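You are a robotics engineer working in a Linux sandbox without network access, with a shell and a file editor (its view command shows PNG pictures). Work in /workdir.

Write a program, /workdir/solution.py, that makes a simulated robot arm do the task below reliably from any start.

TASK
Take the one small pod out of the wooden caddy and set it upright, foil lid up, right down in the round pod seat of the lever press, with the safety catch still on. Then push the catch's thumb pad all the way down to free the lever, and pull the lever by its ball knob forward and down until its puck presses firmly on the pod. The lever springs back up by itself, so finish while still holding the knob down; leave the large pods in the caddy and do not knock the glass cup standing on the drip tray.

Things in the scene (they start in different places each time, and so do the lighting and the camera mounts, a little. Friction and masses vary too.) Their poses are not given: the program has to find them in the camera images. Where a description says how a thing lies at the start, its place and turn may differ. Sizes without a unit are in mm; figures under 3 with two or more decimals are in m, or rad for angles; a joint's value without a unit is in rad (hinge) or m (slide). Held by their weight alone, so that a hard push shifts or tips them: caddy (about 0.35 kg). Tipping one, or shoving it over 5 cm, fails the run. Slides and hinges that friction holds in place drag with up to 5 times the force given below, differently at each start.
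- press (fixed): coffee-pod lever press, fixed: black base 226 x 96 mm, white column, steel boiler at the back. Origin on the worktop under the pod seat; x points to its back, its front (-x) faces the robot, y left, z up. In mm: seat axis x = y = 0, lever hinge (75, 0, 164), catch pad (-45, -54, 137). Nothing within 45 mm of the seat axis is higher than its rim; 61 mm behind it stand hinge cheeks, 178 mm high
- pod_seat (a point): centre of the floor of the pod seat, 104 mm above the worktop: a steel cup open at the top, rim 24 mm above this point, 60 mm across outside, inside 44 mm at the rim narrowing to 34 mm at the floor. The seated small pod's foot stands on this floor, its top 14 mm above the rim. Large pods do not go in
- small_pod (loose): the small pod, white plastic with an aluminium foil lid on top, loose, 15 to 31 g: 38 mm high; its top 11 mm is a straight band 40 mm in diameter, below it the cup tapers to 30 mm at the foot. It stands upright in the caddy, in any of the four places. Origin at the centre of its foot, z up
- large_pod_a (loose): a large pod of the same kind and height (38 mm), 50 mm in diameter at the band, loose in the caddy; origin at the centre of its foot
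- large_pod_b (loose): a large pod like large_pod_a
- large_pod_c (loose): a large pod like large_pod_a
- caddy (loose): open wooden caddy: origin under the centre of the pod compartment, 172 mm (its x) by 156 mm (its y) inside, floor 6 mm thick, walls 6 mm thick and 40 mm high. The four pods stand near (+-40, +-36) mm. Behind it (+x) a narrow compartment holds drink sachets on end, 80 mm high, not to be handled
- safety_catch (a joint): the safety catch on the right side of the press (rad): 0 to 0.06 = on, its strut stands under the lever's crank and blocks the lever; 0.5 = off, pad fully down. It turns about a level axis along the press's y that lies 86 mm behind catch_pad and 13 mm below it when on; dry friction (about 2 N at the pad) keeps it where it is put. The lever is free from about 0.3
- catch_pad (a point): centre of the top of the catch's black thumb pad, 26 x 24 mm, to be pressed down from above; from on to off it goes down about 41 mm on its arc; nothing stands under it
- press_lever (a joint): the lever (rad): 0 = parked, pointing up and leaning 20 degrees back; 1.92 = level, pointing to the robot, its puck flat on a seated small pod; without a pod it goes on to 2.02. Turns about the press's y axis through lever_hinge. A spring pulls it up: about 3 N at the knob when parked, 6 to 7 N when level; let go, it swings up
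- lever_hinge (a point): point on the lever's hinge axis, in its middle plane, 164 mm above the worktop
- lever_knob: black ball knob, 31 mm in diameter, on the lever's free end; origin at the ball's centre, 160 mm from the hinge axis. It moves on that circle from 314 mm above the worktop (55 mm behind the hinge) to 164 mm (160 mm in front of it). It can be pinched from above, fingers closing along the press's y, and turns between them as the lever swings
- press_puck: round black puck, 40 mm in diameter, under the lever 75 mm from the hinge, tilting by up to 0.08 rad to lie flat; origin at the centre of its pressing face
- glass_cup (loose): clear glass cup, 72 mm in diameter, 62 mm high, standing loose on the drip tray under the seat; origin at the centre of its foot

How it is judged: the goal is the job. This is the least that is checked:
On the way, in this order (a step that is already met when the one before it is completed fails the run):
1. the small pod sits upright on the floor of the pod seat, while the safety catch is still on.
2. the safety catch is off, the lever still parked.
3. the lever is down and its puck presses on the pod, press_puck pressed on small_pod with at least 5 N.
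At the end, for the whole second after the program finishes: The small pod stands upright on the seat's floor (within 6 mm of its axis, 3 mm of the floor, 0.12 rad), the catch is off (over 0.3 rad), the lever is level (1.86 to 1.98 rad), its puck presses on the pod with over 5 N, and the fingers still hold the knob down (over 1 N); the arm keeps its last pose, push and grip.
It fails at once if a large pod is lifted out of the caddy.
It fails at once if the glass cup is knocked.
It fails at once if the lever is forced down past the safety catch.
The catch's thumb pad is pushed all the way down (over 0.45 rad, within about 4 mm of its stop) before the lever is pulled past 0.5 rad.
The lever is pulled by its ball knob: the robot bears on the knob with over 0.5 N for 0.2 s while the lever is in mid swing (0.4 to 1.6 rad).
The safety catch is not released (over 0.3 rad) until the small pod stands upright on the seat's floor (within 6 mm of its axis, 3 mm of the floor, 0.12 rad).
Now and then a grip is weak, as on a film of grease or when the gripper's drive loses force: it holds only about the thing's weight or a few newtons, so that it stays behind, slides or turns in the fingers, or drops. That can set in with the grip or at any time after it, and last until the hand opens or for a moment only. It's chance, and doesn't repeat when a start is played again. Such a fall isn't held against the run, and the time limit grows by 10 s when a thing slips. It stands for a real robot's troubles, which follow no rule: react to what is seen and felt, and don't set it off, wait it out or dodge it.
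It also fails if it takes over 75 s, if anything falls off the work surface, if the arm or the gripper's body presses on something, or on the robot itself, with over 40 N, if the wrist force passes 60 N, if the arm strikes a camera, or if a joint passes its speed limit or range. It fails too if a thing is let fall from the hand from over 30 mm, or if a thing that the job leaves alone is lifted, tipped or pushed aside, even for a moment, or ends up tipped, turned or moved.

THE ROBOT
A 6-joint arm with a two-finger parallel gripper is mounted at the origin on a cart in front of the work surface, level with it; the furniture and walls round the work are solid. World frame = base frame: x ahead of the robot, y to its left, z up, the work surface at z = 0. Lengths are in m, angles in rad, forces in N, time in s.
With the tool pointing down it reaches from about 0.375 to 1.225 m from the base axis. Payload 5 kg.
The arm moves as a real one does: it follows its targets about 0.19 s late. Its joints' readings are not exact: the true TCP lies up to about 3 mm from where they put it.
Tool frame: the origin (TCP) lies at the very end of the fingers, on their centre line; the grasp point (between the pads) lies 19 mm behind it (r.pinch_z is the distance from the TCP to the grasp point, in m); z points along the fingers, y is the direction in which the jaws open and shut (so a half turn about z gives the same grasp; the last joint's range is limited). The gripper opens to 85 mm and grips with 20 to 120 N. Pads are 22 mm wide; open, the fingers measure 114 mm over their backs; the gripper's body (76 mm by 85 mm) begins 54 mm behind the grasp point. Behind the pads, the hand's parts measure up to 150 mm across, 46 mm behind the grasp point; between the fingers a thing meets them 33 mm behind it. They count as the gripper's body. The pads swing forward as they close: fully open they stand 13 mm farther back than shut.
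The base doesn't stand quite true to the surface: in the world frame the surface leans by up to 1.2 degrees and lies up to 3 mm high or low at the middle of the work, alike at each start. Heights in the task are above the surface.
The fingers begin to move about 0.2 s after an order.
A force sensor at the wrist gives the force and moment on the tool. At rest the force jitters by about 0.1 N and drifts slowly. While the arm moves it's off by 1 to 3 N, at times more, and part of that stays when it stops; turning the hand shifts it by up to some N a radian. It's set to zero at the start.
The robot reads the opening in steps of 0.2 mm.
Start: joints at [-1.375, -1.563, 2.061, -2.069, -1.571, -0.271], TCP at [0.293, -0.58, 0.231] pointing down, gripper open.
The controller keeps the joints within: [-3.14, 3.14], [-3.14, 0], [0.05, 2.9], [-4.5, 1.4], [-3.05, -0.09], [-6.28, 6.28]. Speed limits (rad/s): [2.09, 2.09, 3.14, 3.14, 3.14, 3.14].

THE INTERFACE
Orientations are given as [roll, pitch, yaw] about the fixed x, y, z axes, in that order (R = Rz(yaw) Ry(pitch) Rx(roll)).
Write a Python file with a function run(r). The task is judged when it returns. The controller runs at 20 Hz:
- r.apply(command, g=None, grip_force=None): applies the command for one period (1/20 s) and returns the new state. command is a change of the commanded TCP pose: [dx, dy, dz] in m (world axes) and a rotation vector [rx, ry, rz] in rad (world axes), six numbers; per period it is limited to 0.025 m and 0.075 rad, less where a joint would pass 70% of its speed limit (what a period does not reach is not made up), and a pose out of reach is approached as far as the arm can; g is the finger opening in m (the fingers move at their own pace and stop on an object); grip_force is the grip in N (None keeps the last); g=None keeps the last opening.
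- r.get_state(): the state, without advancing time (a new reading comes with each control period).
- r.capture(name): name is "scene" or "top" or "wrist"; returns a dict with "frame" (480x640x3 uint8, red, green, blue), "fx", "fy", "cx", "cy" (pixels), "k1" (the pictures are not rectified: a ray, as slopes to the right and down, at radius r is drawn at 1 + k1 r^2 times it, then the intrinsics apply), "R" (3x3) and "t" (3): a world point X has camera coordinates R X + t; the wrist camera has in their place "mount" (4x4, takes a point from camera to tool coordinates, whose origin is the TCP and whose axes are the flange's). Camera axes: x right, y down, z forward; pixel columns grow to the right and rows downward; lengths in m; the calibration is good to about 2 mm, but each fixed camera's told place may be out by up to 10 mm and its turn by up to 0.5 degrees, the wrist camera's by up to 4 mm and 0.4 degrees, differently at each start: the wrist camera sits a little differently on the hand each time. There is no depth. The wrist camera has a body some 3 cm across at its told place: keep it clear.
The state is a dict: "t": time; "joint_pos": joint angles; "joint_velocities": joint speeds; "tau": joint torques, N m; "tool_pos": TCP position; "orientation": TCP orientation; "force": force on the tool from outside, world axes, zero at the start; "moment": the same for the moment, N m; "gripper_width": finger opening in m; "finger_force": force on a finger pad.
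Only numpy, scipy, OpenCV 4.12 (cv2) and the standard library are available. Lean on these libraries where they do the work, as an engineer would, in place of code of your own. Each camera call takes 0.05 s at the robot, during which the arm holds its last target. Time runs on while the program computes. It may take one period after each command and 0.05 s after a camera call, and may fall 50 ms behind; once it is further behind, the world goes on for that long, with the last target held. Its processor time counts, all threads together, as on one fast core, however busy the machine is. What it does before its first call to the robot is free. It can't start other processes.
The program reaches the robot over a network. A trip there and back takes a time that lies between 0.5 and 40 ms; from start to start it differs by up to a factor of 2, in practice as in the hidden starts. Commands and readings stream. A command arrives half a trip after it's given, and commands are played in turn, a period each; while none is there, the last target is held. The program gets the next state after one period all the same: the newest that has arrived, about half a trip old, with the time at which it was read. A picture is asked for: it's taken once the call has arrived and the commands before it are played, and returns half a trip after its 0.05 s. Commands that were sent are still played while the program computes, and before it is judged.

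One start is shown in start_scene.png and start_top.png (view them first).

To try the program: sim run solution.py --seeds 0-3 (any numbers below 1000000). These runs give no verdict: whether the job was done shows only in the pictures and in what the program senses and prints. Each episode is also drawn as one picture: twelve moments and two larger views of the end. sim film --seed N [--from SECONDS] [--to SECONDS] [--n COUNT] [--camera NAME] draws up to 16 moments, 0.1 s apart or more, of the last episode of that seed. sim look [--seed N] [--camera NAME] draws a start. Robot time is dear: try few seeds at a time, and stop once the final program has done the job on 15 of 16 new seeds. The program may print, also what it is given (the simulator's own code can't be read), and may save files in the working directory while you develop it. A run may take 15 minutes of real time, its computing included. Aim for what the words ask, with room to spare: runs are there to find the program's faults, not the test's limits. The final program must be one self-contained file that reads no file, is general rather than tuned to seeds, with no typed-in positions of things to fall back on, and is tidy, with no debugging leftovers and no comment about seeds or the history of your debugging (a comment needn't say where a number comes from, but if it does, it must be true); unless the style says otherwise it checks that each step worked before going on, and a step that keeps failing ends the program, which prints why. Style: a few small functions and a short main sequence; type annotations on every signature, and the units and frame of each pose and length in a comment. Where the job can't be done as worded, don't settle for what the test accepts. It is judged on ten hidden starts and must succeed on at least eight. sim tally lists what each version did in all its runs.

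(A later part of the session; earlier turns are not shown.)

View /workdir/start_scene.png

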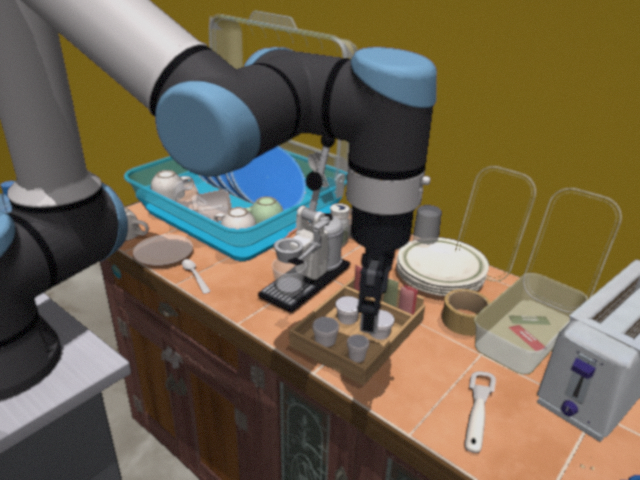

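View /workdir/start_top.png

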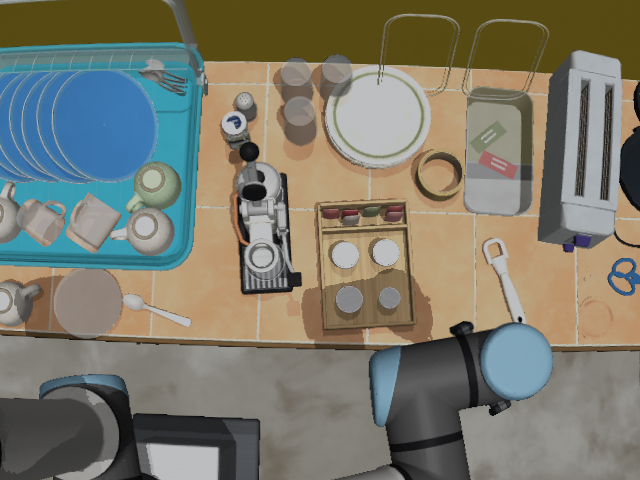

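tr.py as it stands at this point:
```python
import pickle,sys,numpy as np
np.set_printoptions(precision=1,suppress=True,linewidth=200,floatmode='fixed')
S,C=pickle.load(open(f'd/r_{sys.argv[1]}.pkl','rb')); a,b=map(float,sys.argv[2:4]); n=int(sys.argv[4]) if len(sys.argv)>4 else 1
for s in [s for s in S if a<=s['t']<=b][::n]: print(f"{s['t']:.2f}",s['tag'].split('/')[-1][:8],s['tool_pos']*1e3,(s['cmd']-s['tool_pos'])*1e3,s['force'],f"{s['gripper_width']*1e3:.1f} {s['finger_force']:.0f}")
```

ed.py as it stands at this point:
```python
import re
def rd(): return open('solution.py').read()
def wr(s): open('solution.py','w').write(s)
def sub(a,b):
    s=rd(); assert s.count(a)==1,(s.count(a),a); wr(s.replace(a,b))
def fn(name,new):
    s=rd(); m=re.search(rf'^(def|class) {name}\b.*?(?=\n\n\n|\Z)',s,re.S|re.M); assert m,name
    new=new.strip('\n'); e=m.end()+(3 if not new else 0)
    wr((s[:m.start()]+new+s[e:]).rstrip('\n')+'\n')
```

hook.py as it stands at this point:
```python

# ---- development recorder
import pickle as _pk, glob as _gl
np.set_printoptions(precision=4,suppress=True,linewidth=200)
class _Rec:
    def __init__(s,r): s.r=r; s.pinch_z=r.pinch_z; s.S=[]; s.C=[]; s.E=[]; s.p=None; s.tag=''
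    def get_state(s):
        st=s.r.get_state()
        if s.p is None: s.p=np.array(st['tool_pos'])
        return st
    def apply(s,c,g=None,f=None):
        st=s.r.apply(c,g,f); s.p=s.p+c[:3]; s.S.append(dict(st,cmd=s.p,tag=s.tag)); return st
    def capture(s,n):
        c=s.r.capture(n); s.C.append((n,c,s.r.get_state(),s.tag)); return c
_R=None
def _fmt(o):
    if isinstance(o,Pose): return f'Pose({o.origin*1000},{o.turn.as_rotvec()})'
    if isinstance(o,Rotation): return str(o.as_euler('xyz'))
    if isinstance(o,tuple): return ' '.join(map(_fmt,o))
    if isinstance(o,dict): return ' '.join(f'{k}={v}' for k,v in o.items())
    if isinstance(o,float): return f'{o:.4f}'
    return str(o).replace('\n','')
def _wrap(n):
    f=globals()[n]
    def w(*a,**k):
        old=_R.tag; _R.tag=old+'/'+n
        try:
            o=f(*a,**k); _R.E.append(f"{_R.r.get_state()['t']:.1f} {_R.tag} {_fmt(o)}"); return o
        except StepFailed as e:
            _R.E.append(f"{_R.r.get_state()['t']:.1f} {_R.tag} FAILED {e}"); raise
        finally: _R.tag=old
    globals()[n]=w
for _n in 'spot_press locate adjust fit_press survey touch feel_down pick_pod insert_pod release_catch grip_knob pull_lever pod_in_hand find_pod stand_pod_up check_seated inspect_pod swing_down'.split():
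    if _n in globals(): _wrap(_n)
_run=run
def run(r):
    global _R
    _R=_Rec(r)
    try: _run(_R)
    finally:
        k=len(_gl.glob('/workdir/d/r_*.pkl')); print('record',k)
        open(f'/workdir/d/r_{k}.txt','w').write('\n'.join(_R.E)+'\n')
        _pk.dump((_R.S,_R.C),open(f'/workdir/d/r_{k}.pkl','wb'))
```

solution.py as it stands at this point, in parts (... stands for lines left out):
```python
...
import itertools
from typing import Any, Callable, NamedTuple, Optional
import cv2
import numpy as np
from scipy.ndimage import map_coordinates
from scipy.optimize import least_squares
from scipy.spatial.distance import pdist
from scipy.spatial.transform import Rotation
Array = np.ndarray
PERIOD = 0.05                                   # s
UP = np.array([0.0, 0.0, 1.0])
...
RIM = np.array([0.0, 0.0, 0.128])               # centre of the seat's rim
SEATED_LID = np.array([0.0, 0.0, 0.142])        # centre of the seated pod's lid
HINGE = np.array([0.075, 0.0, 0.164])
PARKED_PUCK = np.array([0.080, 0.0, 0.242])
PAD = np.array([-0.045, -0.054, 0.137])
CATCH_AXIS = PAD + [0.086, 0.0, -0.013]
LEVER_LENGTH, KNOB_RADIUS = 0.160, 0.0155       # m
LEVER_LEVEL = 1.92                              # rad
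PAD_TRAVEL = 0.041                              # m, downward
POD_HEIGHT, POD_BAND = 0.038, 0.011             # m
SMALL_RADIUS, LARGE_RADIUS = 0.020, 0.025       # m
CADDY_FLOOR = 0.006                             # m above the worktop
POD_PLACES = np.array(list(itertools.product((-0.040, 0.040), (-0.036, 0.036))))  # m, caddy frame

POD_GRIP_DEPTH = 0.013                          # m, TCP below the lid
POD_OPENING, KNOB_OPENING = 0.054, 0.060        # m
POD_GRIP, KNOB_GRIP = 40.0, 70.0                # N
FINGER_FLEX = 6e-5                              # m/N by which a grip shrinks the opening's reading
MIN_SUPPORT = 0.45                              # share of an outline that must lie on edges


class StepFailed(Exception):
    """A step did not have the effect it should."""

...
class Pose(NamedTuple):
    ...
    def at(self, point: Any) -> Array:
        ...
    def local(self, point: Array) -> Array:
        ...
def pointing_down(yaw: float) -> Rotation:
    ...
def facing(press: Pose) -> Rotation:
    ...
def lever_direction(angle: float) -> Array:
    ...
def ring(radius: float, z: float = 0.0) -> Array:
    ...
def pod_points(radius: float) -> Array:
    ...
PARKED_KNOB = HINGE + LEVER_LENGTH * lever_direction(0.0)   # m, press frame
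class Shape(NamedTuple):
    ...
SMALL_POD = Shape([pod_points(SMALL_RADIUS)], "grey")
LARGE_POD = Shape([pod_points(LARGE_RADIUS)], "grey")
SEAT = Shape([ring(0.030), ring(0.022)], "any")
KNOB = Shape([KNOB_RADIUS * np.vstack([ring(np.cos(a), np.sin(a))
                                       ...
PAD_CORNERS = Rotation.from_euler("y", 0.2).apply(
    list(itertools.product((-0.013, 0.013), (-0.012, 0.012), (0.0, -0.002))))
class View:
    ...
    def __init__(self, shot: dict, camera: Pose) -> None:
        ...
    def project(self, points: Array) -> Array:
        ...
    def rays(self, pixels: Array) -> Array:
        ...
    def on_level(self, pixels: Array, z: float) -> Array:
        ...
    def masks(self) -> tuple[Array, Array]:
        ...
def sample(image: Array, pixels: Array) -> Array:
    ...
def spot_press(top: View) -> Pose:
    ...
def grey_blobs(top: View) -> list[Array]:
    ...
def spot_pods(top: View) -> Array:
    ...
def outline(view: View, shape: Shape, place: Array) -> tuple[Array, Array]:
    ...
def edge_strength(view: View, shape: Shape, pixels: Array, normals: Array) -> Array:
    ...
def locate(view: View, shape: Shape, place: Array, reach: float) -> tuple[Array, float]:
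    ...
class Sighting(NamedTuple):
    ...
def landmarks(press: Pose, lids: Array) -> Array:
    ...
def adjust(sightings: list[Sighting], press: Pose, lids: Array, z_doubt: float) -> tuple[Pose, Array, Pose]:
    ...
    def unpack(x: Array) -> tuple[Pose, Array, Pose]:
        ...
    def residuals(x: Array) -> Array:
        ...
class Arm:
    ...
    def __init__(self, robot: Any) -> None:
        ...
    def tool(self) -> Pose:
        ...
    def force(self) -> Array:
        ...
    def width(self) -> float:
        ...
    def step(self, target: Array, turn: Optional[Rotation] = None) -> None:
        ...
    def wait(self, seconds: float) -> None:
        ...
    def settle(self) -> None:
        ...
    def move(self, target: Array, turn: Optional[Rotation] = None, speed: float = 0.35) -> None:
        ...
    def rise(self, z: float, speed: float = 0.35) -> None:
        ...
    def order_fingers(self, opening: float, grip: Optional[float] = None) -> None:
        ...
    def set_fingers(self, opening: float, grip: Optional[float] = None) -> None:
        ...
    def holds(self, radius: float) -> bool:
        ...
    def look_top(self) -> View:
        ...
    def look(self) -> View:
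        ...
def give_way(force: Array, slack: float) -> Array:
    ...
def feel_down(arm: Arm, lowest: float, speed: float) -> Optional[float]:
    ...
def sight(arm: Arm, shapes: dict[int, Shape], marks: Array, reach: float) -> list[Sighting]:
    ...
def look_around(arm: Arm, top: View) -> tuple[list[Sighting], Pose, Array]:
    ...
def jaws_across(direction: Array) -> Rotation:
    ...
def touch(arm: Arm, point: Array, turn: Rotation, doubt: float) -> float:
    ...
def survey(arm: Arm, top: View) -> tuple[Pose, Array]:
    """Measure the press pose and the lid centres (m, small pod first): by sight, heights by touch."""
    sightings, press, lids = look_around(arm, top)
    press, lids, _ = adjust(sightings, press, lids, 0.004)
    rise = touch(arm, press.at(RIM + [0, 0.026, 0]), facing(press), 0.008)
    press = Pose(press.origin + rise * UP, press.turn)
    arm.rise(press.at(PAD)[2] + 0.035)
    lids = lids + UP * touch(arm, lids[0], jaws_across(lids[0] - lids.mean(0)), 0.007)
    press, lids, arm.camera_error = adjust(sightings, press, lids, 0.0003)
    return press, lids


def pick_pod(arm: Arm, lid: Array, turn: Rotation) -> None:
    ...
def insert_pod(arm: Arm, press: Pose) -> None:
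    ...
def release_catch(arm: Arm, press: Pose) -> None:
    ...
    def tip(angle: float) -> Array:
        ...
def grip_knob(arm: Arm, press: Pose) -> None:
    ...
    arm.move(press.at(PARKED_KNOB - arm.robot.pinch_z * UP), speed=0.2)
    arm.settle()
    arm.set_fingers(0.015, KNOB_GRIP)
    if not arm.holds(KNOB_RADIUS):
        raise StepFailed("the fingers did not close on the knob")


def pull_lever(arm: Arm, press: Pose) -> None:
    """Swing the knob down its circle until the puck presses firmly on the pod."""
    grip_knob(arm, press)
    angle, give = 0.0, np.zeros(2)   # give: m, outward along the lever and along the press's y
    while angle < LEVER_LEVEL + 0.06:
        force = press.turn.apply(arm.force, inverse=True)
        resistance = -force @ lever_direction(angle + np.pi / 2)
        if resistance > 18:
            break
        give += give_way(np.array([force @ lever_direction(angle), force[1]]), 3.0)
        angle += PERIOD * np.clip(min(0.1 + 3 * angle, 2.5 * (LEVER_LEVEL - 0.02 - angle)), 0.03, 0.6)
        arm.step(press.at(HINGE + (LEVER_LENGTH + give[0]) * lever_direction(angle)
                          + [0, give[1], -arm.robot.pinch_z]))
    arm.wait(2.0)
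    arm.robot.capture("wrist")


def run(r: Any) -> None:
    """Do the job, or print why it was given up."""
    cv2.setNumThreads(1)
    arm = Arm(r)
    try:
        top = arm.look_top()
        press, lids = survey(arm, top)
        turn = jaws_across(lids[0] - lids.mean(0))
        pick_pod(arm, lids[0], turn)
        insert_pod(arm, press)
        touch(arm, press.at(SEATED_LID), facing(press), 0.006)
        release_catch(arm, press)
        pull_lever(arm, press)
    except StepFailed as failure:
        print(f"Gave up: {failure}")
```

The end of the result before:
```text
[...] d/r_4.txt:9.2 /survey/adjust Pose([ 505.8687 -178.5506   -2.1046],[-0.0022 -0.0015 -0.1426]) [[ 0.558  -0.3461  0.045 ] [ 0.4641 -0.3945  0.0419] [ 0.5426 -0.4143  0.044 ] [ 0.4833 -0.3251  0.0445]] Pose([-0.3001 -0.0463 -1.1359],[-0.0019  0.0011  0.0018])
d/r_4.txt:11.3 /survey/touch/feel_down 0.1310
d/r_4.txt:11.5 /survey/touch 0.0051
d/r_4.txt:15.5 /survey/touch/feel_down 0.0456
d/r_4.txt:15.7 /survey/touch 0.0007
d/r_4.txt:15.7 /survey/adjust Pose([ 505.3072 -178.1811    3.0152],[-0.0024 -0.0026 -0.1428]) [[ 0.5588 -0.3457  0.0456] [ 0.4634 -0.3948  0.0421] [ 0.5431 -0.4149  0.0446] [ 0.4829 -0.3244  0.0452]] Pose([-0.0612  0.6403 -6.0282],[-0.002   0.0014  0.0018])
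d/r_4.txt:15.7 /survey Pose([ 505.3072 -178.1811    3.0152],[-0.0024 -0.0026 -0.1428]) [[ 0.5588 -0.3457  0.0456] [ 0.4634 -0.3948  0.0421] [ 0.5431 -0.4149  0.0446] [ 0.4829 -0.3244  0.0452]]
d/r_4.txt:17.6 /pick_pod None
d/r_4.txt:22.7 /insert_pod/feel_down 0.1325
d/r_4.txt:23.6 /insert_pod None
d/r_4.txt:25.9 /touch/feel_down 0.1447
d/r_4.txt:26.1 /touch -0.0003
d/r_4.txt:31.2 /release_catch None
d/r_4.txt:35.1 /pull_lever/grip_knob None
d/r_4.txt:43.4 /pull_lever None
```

```bash
cd /workdir; python3 tr.py 3 23 24.2 3;python3 tr.py 3 36.3 41 4; python3 tr.py 3 41 45 2; python3 tr.py 4 22 23 3; python3 tr.py 4 35 44 5
```

View /workdir/pics/film_12_3.png

```text
23.01 feel_dow [ 406.9 -209.4  136.9] [ 0.0 -0.0 -1.5] [ 0.4 -0.6 -0.3] 38.0 41
23.16 feel_dow [ 406.9 -209.4  135.9] [ 0.0 -0.0 -1.5] [ 0.2 -0.6 -0.2] 38.0 41
23.31 feel_dow [ 406.9 -209.4  134.8] [ 0.0 -0.0 -1.5] [ 0.5 -0.4 -0.1] 38.0 41
23.46 feel_dow [ 406.9 -209.4  133.8] [ 0.0 -0.0 -1.5] [ 0.2 -0.3 -0.3] 38.0 41
23.61 feel_dow [ 406.9 -209.4  132.7] [ 0.0 -0.0 -1.5] [ 0.1 -0.5 -0.3] 38.0 41
23.76 feel_dow [ 406.9 -209.4  131.7] [ 0.0 -0.0 -1.5] [ 0.3 -0.3 -0.3] 38.0 41
23.91 feel_dow [ 407.0 -209.5  130.7] [-0.0  0.1 -1.6] [-1.0  0.0  4.6] 38.0 41
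24.06 insert_p [ 407.2 -209.8  130.5] [-0.3  0.4  0.5] [ 0.1 -0.5  4.6] 38.0 41
36.30 grip_kno [ 537.0 -203.5  297.4] [-0.1  0.5 -0.4] [-0.6 -6.9  2.2] 26.5 71
36.50 pull_lev [ 536.9 -203.6  297.5] [-2.6  0.3  0.5] [ 0.7 -7.3  1.4] 26.5 71
36.70 pull_lev [ 534.5 -203.8  298.3] [-6.0 -0.1  1.5] [ 3.3 -5.8 -0.6] 26.5 71
36.90 pull_lev [ 528.9 -204.2  300.0] [-10.7  -0.3   2.5] [ 4.2 -5.4 -0.6] 26.5 71
37.10 pull_lev [ 518.9 -204.8  302.6] [-17.9  -0.7   2.9] [ 6.1 -5.5 -1.2] 26.5 71
37.30 pull_lev [ 502.7 -205.8  305.3] [-20.9  -0.8   1.2] [ 6.6 -4.3 -2.1] 26.5 71
37.50 pull_lev [ 484.0 -206.9  306.5] [-21.3  -0.8  -1.2] [ 7.6 -6.9 -3.4] 26.5 70
37.70 pull_lev [ 465.0 -208.1  305.4] [-21.1  -0.9  -3.8] [ 8.1 -7.8 -5.8] 26.5 70
37.90 pull_lev [ 446.2 -209.2  301.9] [-20.4  -0.9  -6.4] [ 9.3 -5.9 -4.4] 26.5 70
38.10 pull_lev [ 428.1 -210.4  296.4] [-19.6  -0.8  -8.9] [ 8.1 -4.2 -2.1] 26.5 70
38.30 pull_lev [ 410.9 -211.4  288.7] [-18.6  -0.5 -11.2] [ 8.1 -2.7  1.6] 26.5 71
38.50 pull_lev [ 394.5 -212.4  279.0] [-17.3  -0.4 -13.3] [ 7.3 -3.5  3.2] 26.5 71
38.70 pull_lev [ 379.5 -213.2  267.5] [-15.7  -0.2 -15.3] [ 8.2 -3.2  3.0] 26.5 71
38.90 pull_lev [ 365.9 -213.9  254.3] [-13.9  -0.1 -17.1] [ 4.1 -2.8  5.8] 26.5 71
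39.10 pull_lev [ 353.9 -214.5  239.5] [-11.9   0.1 -18.6] [ 4.0 -1.6  8.7] 26.5 71
39.30 pull_lev [ 343.8 -215.1  223.3] [ -9.6   0.2 -19.8] [0.9 0.1 8.3] 26.5 71
39.50 pull_lev [ 335.6 -215.4  206.0] [ -7.2   0.3 -20.6] [-1.7  1.6  9.1] 26.5 72
39.70 pull_lev [ 329.6 -215.6  188.0] [ -4.3   0.4 -17.4] [-4.0  1.0  9.6] 26.5 72
39.90 pull_lev [ 326.2 -215.7  173.4] [ -2.1   0.4 -11.5] [0.1 1.3 8.6] 26.5 72
40.10 pull_lev [ 324.8 -215.8  163.9] [-1.1  0.4 -7.2] [2.6 1.5 8.1] 26.5 72
40.30 pull_lev [ 324.2 -215.7  158.2] [-0.7  0.4 -4.5] [3.4 2.6 8.6] 26.5 72
40.50 pull_lev [ 324.0 -215.7  154.8] [-0.6  0.4 -2.9] [2.8 2.5 9.0] 26.5 72
40.70 pull_lev [ 323.9 -215.7  152.8] [-0.5  0.4 -2.0] [2.1 2.3 9.4] 26.5 72
40.90 pull_lev [ 323.8 -215.7  151.6] [-0.5  0.4 -1.7] [2.0 2.4 9.3] 26.5 72
41.00 pull_lev [ 323.8 -215.7  151.1] [-0.5  0.4 -1.7] [2.2 2.4 9.6] 26.5 72
41.10 pull_lev [ 323.8 -215.7  150.6] [-0.5  0.4 -1.7] [2.0 2.2 9.5] 26.5 72
41.20 pull_lev [ 323.8 -215.7  150.2] [-0.5  0.4 -1.7] [2.1 2.2 9.6] 26.5 72
41.30 pull_lev [ 323.8 -215.7  149.7] [-0.5  0.4 -1.7] [2.1 2.1 9.5] 26.5 72
41.40 pull_lev [ 323.8 -215.7  149.2] [-0.4  0.4 -1.7] [1.9 1.9 9.4] 26.5 72
41.50 pull_lev [ 323.7 -215.7  148.7] [-0.4  0.4 -1.7] [2.0 2.3 9.2] 26.5 72
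41.60 pull_lev [ 323.7 -215.6  148.2] [-0.4  0.4 -1.7] [2.2 2.4 9.3] 26.5 72
41.70 pull_lev [ 323.7 -215.6  147.8] [-0.4  0.4 -1.7] [1.4 2.1 9.3] 26.5 72
41.80 pull_lev [ 323.7 -215.6  147.3] [-0.4  0.4 -1.7] [1.7 2.0 9.5] 26.5 72
41.90 pull_lev [ 323.7 -215.6  146.8] [-0.4  0.4 -1.7] [1.4 2.0 9.7] 26.5 72
42.00 pull_lev [ 323.7 -215.6  146.3] [-0.4  0.4 -1.7] [1.2 2.2 9.7] 26.5 72
42.10 pull_lev [ 323.7 -215.6  145.8] [-0.4  0.4 -1.7] [1.5 2.3 9.8] 26.5 72
42.20 pull_lev [ 323.7 -215.6  145.3] [-0.4  0.4 -1.7] [1.3 2.3 9.4] 26.5 72
42.30 pull_lev [ 323.7 -215.6  144.9] [-0.4  0.4 -1.7] [1.3 2.3 9.6] 26.5 72
42.40 pull_lev [ 323.7 -215.6  144.4] [-0.4  0.4 -1.7] [1.4 2.8 9.5] 26.5 72
42.50 pull_lev [ 323.8 -215.6  143.9] [-0.4  0.4 -1.7] [1.4 2.4 9.6] 26.5 72
42.60 pull_lev [ 323.8 -215.6  143.5] [-0.4  0.5 -1.7] [ 0.1  3.7 13.1] 26.5 72
42.70 pull_lev [ 323.8 -215.7  143.2] [-0.4  0.7 -1.9] [-2.8  6.7 19.8] 26.5 73
42.80 pull_lev [ 323.9 -215.8  142.9] [-0.5  0.8 -1.6] [-5.3  9.1 25.6] 26.5 73
42.90 pull_lev [ 323.9 -215.8  142.7] [-0.5  0.8 -1.4] [-7.4 11.1 29.5] 26.5 74
43.00 pull_lev [ 323.9 -215.9  142.6] [-0.5  0.8 -1.4] [-8.4 11.6 30.7] 26.5 74
43.10 pull_lev [ 323.9 -215.9  142.6] [-0.5  0.8 -1.3] [-8.7 12.0 31.3] 26.5 74
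43.20 pull_lev [ 323.9 -215.9  142.6] [-0.5  0.9 -1.3] [-8.7 12.1 31.7] 26.5 74
43.30 pull_lev [ 323.9 -215.9  142.6] [-0.5  0.9 -1.3] [-8.8 12.2 31.6] 26.5 74
43.40 pull_lev [ 323.9 -215.9  142.6] [-0.5  0.9 -1.3] [-8.9 12.0 31.8] 26.5 74
43.50 pull_lev [ 323.9 -215.9  142.6] [-0.5  0.9 -1.3] [-8.8 12.0 31.8] 26.5 74
43.60 pull_lev [ 323.9 -215.9  142.6] [-0.5  0.9 -1.3] [-8.9 12.0 31.8] 26.5 74
43.70 pull_lev [ 323.9 -215.9  142.6] [-0.5  0.9 -1.3] [-8.9 12.1 31.8] 26.5 74
43.80 pull_lev [ 323.9 -215.9  142.6] [-0.5  0.9 -1.3] [-8.9 12.1 31.7] 26.5 74
43.90 pull_lev [ 323.9 -215.9  142.6] [-0.5  0.9 -1.3] [-8.8 12.2 31.8] 26.5 74
44.00 pull_lev [ 323.9 -215.9  142.6] [-0.5  0.9 -1.3] [-8.9 12.1 31.8] 26.5 74
44.10 pull_lev [ 323.9 -215.9  142.6] [-0.5  0.9 -1.3] [-8.9 12.0 31.8] 26.5 74
44.20 pull_lev [ 323.9 -215.9  142.6] [-0.5  0.9 -1.3] [-9.0 12.1 31.6] 26.5 74
44.30 pull_lev [ 323.9 -215.9  142.6] [-0.5  0.9 -1.3] [-8.8 12.1 31.7] 26.5 74
44.40 pull_lev [ 323.9 -215.9  142.6] [-0.5  0.9 -1.3] [-8.9 12.1 31.7] 26.5 74
44.50 pull_lev [ 323.9 -215.9  142.6] [-0.5  0.9 -1.3] [-8.8 12.0 31.7] 26.5 74
44.60 pull_lev [ 323.9 -215.9  142.6] [-0.5  0.9 -1.3] [-8.9 11.9 31.8] 26.5 74
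44.70 pull_lev [ 323.9 -215.9  142.6] [-0.5  0.9 -1.3] [-9.0 12.1 31.7] 26.5 74
22.04 feel_dow [ 504.3 -177.7  137.0] [ 0.0 -0.0 -1.4] [0.8 1.7 0.0] 37.8 40
22.19 feel_dow [ 504.3 -177.7  135.9] [ 0.0 -0.0 -1.4] [ 1.0  1.5 -0.1] 37.8 40
22.34 feel_dow [ 504.3 -177.7  134.9] [ 0.0 -0.0 -1.4] [ 1.0  1.2 -0.2] 37.8 40
22.49 feel_dow [ 504.3 -177.7  133.8] [ 0.0 -0.0 -1.4] [0.7 1.6 0.1] 37.8 40
22.64 feel_dow [ 504.3 -177.7  132.8] [ 0.0 -0.0 -1.4] [ 0.7  1.3 -0.0] 37.8 40
22.79 insert_p [ 504.7 -178.0  132.3] [-0.4  0.2  0.4] [-0.6  2.5  9.9] 37.8 41
22.94 insert_p [ 504.4 -177.9  132.6] [-0.1  0.1  0.2] [0.9 0.9 0.4] 37.8 40
35.02 grip_kno [ 633.1 -196.5  299.5] [-0.1  0.6 -0.4] [-1.8 -6.4  2.8] 26.5 71
35.27 pull_lev [ 632.8 -196.6  299.5] [-2.5  0.8  0.4] [ 0.7 -6.7  1.2] 26.5 71
35.52 pull_lev [ 629.1 -196.2  300.8] [-6.5  1.1  1.6] [ 3.8 -5.7 -0.5] 26.5 71
35.77 pull_lev [ 619.9 -195.1  303.5] [-13.3   2.2   2.6] [ 5.5 -4.0 -0.8] 26.5 71
36.02 pull_lev [ 601.9 -192.8  307.0] [-19.0   3.0   1.4] [ 6.6 -7.0 -1.3] 26.5 70
36.27 pull_lev [ 578.8 -189.9  308.5] [-19.6   3.1  -1.3] [ 6.7 -7.3 -2.2] 26.5 70
36.52 pull_lev [ 555.3 -186.9  306.6] [-19.3   3.0  -4.3] [ 5.4 -7.8 -3.8] 26.5 70
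36.77 pull_lev [ 532.3 -184.0  301.2] [-18.6   2.9  -7.3] [ 8.0 -7.0 -2.8] 26.5 70
37.02 pull_lev [ 510.5 -181.3  292.4] [-17.5   2.8 -10.2] [ 6.9 -5.0  1.4] 26.5 71
37.27 pull_lev [ 490.2 -178.7  280.5] [-16.0   2.8 -12.7] [ 4.2 -3.2  5.0] 26.5 71
37.52 pull_lev [ 471.9 -176.3  265.6] [-14.2   2.6 -15.0] [ 3.1 -3.2  8.3] 26.5 71
37.77 pull_lev [ 455.9 -174.1  248.1] [-12.0   2.4 -16.9] [-0.2 -1.8 12.0] 26.5 72
38.02 pull_lev [ 442.4 -172.2  228.3] [ -9.7   2.0 -18.2] [-1.4 -0.7  9.1] 26.5 72
38.27 pull_lev [ 432.1 -170.6  206.8] [ -6.9   1.5 -19.4] [-0.5  0.9  9.4] 26.5 72
38.52 pull_lev [ 425.2 -169.6  184.7] [ -3.4   0.9 -14.7] [-1.9  1.6  9.8] 26.5 72
38.77 pull_lev [ 422.4 -169.1  169.4] [-1.5  0.6 -8.5] [1.1 2.7 8.0] 26.5 72
39.02 pull_lev [ 421.4 -168.9  161.0] [-0.9  0.4 -4.8] [2.1 3.6 9.1] 26.5 72
39.27 pull_lev [ 421.1 -168.9  156.6] [-0.7  0.4 -2.8] [2.0 4.3 9.0] 26.5 72
39.52 pull_lev [ 421.0 -168.8  154.3] [-0.6  0.4 -1.8] [2.0 3.7 9.4] 26.5 72
39.77 pull_lev [ 421.0 -168.8  153.0] [-0.6  0.4 -1.7] [1.6 4.1 9.1] 26.5 72
40.02 pull_lev [ 421.0 -168.8  151.8] [-0.6  0.4 -1.7] [1.3 3.8 9.2] 26.5 72
40.27 pull_lev [ 420.9 -168.7  150.5] [-0.6  0.3 -1.6] [1.2 3.8 9.7] 26.5 72
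40.52 pull_lev [ 420.9 -168.7  149.3] [-0.6  0.3 -1.6] [1.6 3.8 9.4] 26.5 72
40.77 pull_lev [ 420.9 -168.7  148.1] [-0.5  0.3 -1.6] [1.4 4.3 9.4] 26.5 72
41.02 pull_lev [ 420.9 -168.6  146.9] [-0.5  0.3 -1.6] [0.8 4.1 9.6] 26.5 72
41.27 pull_lev [ 421.0 -168.7  145.8] [-0.5  0.4 -1.7] [-1.5  5.1 14.7] 26.5 72
41.52 pull_lev [ 421.1 -168.8  145.1] [-0.6  0.5 -1.3] [-9.7 10.0 27.8] 26.5 74
41.77 pull_lev [ 421.1 -168.8  145.1] [-0.6  0.6 -1.2] [-11.2  10.7  30.2] 26.5 74
42.02 pull_lev [ 421.1 -168.8  145.0] [-0.6  0.6 -1.2] [-11.3  10.8  30.1] 26.5 74
42.27 pull_lev [ 421.1 -168.8  145.0] [-0.6  0.6 -1.2] [-11.2  10.7  30.3] 26.5 74
42.52 pull_lev [ 421.1 -168.8  145.0] [-0.6  0.6 -1.2] [-11.3  10.8  30.1] 26.5 74
42.77 pull_lev [ 421.1 -168.8  145.1] [-0.6  0.6 -1.2] [-11.3  10.7  30.2] 26.5 74
43.02 pull_lev [ 421.1 -168.8  145.0] [-0.6  0.6 -1.2] [-11.2  10.8  30.2] 26.5 74
43.27 pull_lev [ 421.1 -168.8  145.0] [-0.6  0.6 -1.2] [-11.3  10.7  30.2] 26.5 74
```

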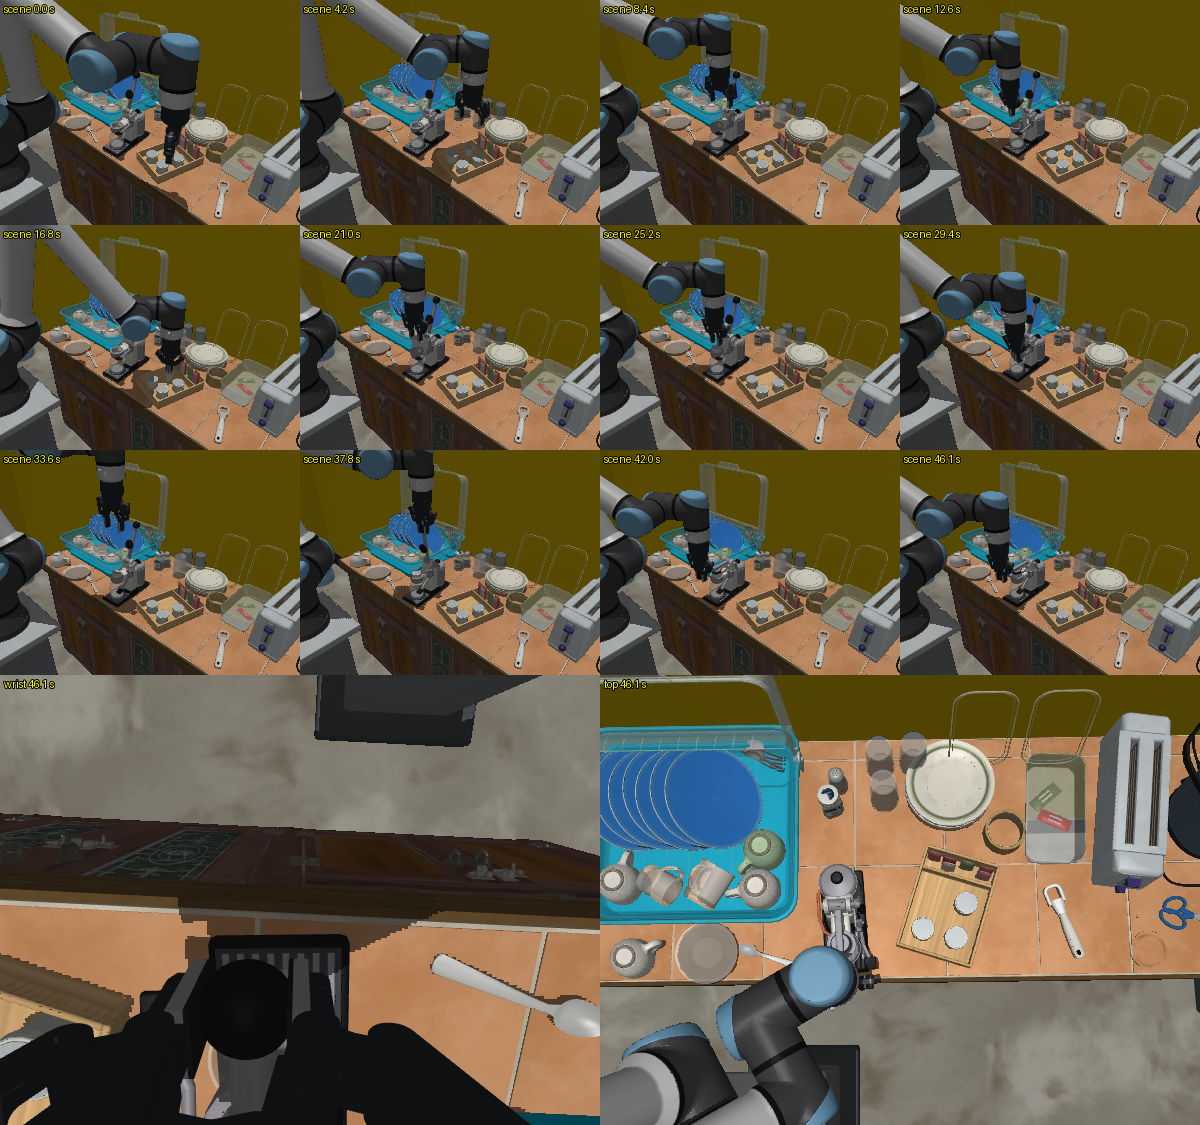

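```bash
cd /workdir; python3 -c "
import pickle
for k in (3,4): print(pickle.load(open(f'd/r_{k}.pkl','rb'))[0][-1]['joint_pos'])"
cat > e4.py <<'E'
from ed import *
sub('facing(press), 0.008)','facing(press), 0.010)')
sub('''FINGER_FLEX =''','''KNOB_PUSH = 19.0                                # N; about half goes to the spring and friction
FINGER_FLEX =''')
fn('pull_lever','''
class Lever:
    """Leads the held knob round its circle, yielding to forces across the circle."""

    def __init__(self, arm: Arm, press: Pose) -> None:
        self.arm, self.press = arm, press
        self.angle = 0.0          # rad, commanded
        self.give = np.zeros(2)   # m, outward along the lever and along the press's y

    @property
    def resistance(self) -> float:
        """Force (N) with which the knob pushes back along its circle."""
        return -self.arm.force @ self.press.turn.apply(lever_direction(self.angle + np.pi / 2))

    def swing(self, speed: float) -> None:
        """Swing for one period at `speed` (rad/s, positive down)."""
        pinch = self.arm.robot.pinch_z * UP
        spoke = self.press.local(self.arm.tool.origin) + pinch - HINGE
        force = self.press.turn.apply(self.arm.force, inverse=True)
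        self.give += give_way(np.array([force @ spoke / LEVER_LENGTH, force[1]]), 3.0)
        self.angle += speed * PERIOD
        knob = HINGE + (LEVER_LENGTH + self.give[0]) * lever_direction(self.angle) + [0, self.give[1], 0]
        self.arm.step(self.press.at(knob - pinch))

    def pull(self, speed: float) -> None:
        """Swing for one period at `speed` (rad/s), watching the grip and the load."""
        self.swing(speed)
        if self.arm.state["finger_force"] < KNOB_GRIP / 2 or not self.arm.holds(KNOB_RADIUS):
            raise StepFailed("the grip on the knob gave way")
        if np.linalg.norm(self.arm.force) > (35 if self.angle > LEVER_LEVEL - 0.05 else 25):
            raise StepFailed("the lever is blocked")
        if self.angle > LEVER_LEVEL + 0.06:
            raise StepFailed("the puck did not meet the pod")

    def press_down(self) -> None:
        """Pull until the puck meets the pod, then build up a steady, firm push."""
        while self.angle < LEVER_LEVEL - 0.05:
            self.pull(min(0.1 + 3 * self.angle, 0.6, 3 * (LEVER_LEVEL - 0.03 - self.angle)))
        steady = 0.0   # s
        for _ in range(round(8 / PERIOD)):
            lack = KNOB_PUSH - self.resistance
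            self.pull(np.clip(0.003 * lack, -0.03, 0.03))
            steady = steady + PERIOD if abs(lack) < 2.5 else 0.0
            if steady > 0.4:
                return
        raise StepFailed("the push on the pod did not settle")

    def park(self) -> None:
        """Lead the lever back up for as long as the knob is held, then let go."""
        speed = 0.0
        while self.angle > 0.15 and self.arm.holds(KNOB_RADIUS) and np.linalg.norm(self.arm.force) < 35:
            speed = min(speed + 0.05, 0.6, 2 * self.angle)
            self.swing(-speed)
        self.arm.set_fingers(KNOB_OPENING)


def pull_lever(arm: Arm, press: Pose) -> None:
    """Pull the lever down on the pod and keep holding it; on a mishap, leave it parked."""
    lever = Lever(arm, press)
    try:
        grip_knob(arm, press)
        lever.press_down()
    except StepFailed:
        lever.park()
        raise


def persist(step: Callable[..., Any], *args: Any) -> Any:
    """Do a step, trying again a few times if it fails."""
    for _ in range(3):
        try:
            return step(*args)
        except StepFailed as failure:
            print(f"Trying again: {failure}")
    return step(*args)
''')
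sub('''        release_catch(arm, press)
        pull_lever(arm, press)''','''        persist(release_catch, arm, press)
        persist(pull_lever, arm, press)''')
E
python3 e4.py; cat solution.py hook.py > dev.py; sim run dev.py --seeds 5-12 | grep -v drawn
cat > sm.py <<'E'
import pickle,sys,numpy as np,re
np.set_printoptions(precision=1,suppress=True,linewidth=200,floatmode='fixed')
for k in range(int(sys.argv[1]),int(sys.argv[2])+1):
    S,C=pickle.load(open(f'd/r_{k}.pkl','rb')); T=open(f'd/r_{k}.txt').read()
    pk={}
    for s in S:
        t=[x for x in s['tag'].split('/') if x not in('feel_down','locate')][-1][:7]; pk[t]=max(pk.get(t,0),round(np.linalg.norm(s['force'])))
    weak=[round(b['t'],1) for a,b,c in zip(S,S[1:],S[3:]) if a['finger_force']>25>b['finger_force'] and c['gripper_width']<a['gripper_width']+.0055]
    print(k,'endF',S[-1]['force'],'ff',round(S[-1]['finger_force']),'p',S[-1]['tool_pos']*1e3,'q3 %.2f'%S[-1]['joint_pos'][2],pk,'weak',weak)
    print('   touch',re.findall(r'/touch (\S+)',T),'z',re.findall(r'feel_down (\S+)',T),'sup',[x[:4] for x in re.findall(r'(?:survey|knob)/locate .* (\S+)',T)[8:]])
E
python3 sm.py 5 12
```

```text
[-1.05308018 -1.9993962   2.56566451 -2.13976372 -1.56862025  2.03811933]
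[-0.7747825  -1.84020645  2.4727815  -2.20913769 -1.57096015  2.50951443]
seed 5: ran (47.33 s)
  peaks (forces smoothed over 0.04 s; joint_speed as a share of its limit): {'wrist_N': 28.21, 'joint_speed': 0.4}
  printed:
    record 8
seed 6: stopped at 9.99 s: the arm or the gripper's body pressed on something with over 40 N (arm upper on plate_6_c0) (9.99 s)
  peaks (forces smoothed over 0.04 s; joint_speed as a share of its limit): {'wrist_N': 33.86, 'joint_speed': 0.7}
  printed:
    record 5
seed 7: ran (47.33 s, 0.05 s of it while the program computed)
  peaks (forces smoothed over 0.04 s; joint_speed as a share of its limit): {'wrist_N': 28.73, 'joint_speed': 0.49}
  printed:
    record 7
seed 8: ran (45.85 s, 0.05 s of it while the program computed)
  peaks (forces smoothed over 0.04 s; joint_speed as a share of its limit): {'wrist_N': 26.28, 'joint_speed': 0.4}
  printed:
    record 6
seed 9: ran (45.83 s)
  peaks (forces smoothed over 0.04 s; joint_speed as a share of its limit): {'wrist_N': 26.58, 'joint_speed': 0.39}
  printed:
    record 9
seed 10: stopped at 10.30 s: the arm or the gripper's body pressed on something with over 40 N (10.3 s)
  peaks (forces smoothed over 0.04 s; joint_speed as a share of its limit): {'wrist_N': 60.21, 'joint_speed': 0.53}
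  printed:
    record 10
seed 11: ran (46.35 s, 0.05 s of it while the program computed)
  peaks (forces smoothed over 0.04 s; joint_speed as a share of its limit): {'wrist_N': 27.9, 'joint_speed': 0.4}
  printed:
    record 12
seed 12: ran (47.68 s, 0.06 s of it while the program computed)
  peaks (forces smoothed over 0.04 s; joint_speed as a share of its limit): {'wrist_N': 27.61, 'joint_speed': 0.4}
  printed:
    record 11
8 run
5 endF [-0.8 -2.4  4.5] ff 3 p [  69.2 -138.2  238.7] q3 2.52 {'survey': 5} weak []
   touch [] z [] sup ['0.00', '0.26', '0.10', '0.07']
6 endF [-2.0  2.1 17.4] ff 72 p [ 367.5 -198.1  144.0] q3 2.53 {'survey': 4, 'touch': 27, 'pick_po': 16, 'insert_': 11, 'release': 19, 'grip_kn': 6, 'pull_le': 27} weak []
   touch ['0.0023', '-0.0001', '-0.0002'] z ['0.1300', '0.0445', '0.1314', '0.1438'] sup ['0.67', '0.96', '0.76', '0.87', '0.71', '0.79', '1.00']
7 endF [-0.6 -0.5 17.8] ff 73 p [ 373.6 -173.7  144.8] q3 2.53 {'survey': 4, 'touch': 32, 'pick_po': 11, 'insert_': 14, 'release': 24, 'grip_kn': 7, 'pull_le': 29} weak []
   touch ['0.0024', '-0.0013', '-0.0004'] z ['0.1302', '0.0439', '0.1317', '0.1440'] sup ['0.79', '1.00', '0.72', '0.70', '0.70', '0.78', '1.00']
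8 endF [ 1.5  0.7 17.2] ff 74 p [ 391.7 -190.7  145.3] q3 2.50 {'survey': 4, 'touch': 31, 'pick_po': 9, 'insert_': 15, 'release': 26, 'grip_kn': 7, 'pull_le': 28} weak []
   touch ['0.0042', '-0.0001', '-0.0006'] z ['0.1304', '0.0443', '0.1317', '0.1441'] sup ['0.68', '0.98', '0.57', '0.60', '0.65', '0.59', '1.00']
9 endF [-3.1 -0.6 16.8] ff 72 p [ 391.8 -233.5  144.2] q3 2.47 {'survey': 4, 'touch': 23, 'pick_po': 26, 'insert_': 13, 'release': 18, 'grip_kn': 7, 'pull_le': 27} weak []
   touch ['0.0018', '-0.0007', '-0.0002'] z ['0.1300', '0.0438', '0.1314', '0.1438'] sup ['0.79', '1.00', '0.81', '0.71', '0.67', '0.84', '0.98']
10 endF [-1.2 -1.6  1.3] ff 0 p [ 20.7 183.9 242.3] q3 2.48 {'survey': 4} weak []
   touch [] z [] sup ['0.07', '0.00', '0.13', '0.18']
11 endF [-0.9  0.6 17.5] ff 73 p [ 334.9 -242.1  143.4] q3 2.53 {'survey': 4, 'touch': 30, 'pick_po': 12, 'insert_': 19, 'release': 26, 'grip_kn': 7, 'pull_le': 28} weak []
   touch ['0.0012', '-0.0006', '-0.0004'] z ['0.1289', '0.0421', '0.1303', '0.1426'] sup ['0.75', '1.00', '0.79', '0.89', '0.73', '0.73', '1.00']
12 endF [-0.2  0.9 17.5] ff 72 p [ 354.1 -178.7  144.2] q3 2.55 {'survey': 3, 'touch': 32, 'pick_po': 25, 'insert_': 23, 'release': 22, 'grip_kn': 7, 'pull_le': 29} weak []
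   touch ['0.0039', '-0.0011', '-0.0002'] z ['0.1298', '0.0437', '0.1311', '0.1435'] sup ['0.85', '1.00', '0.72', '0.68', '0.71', '0.62', '1.00']
```

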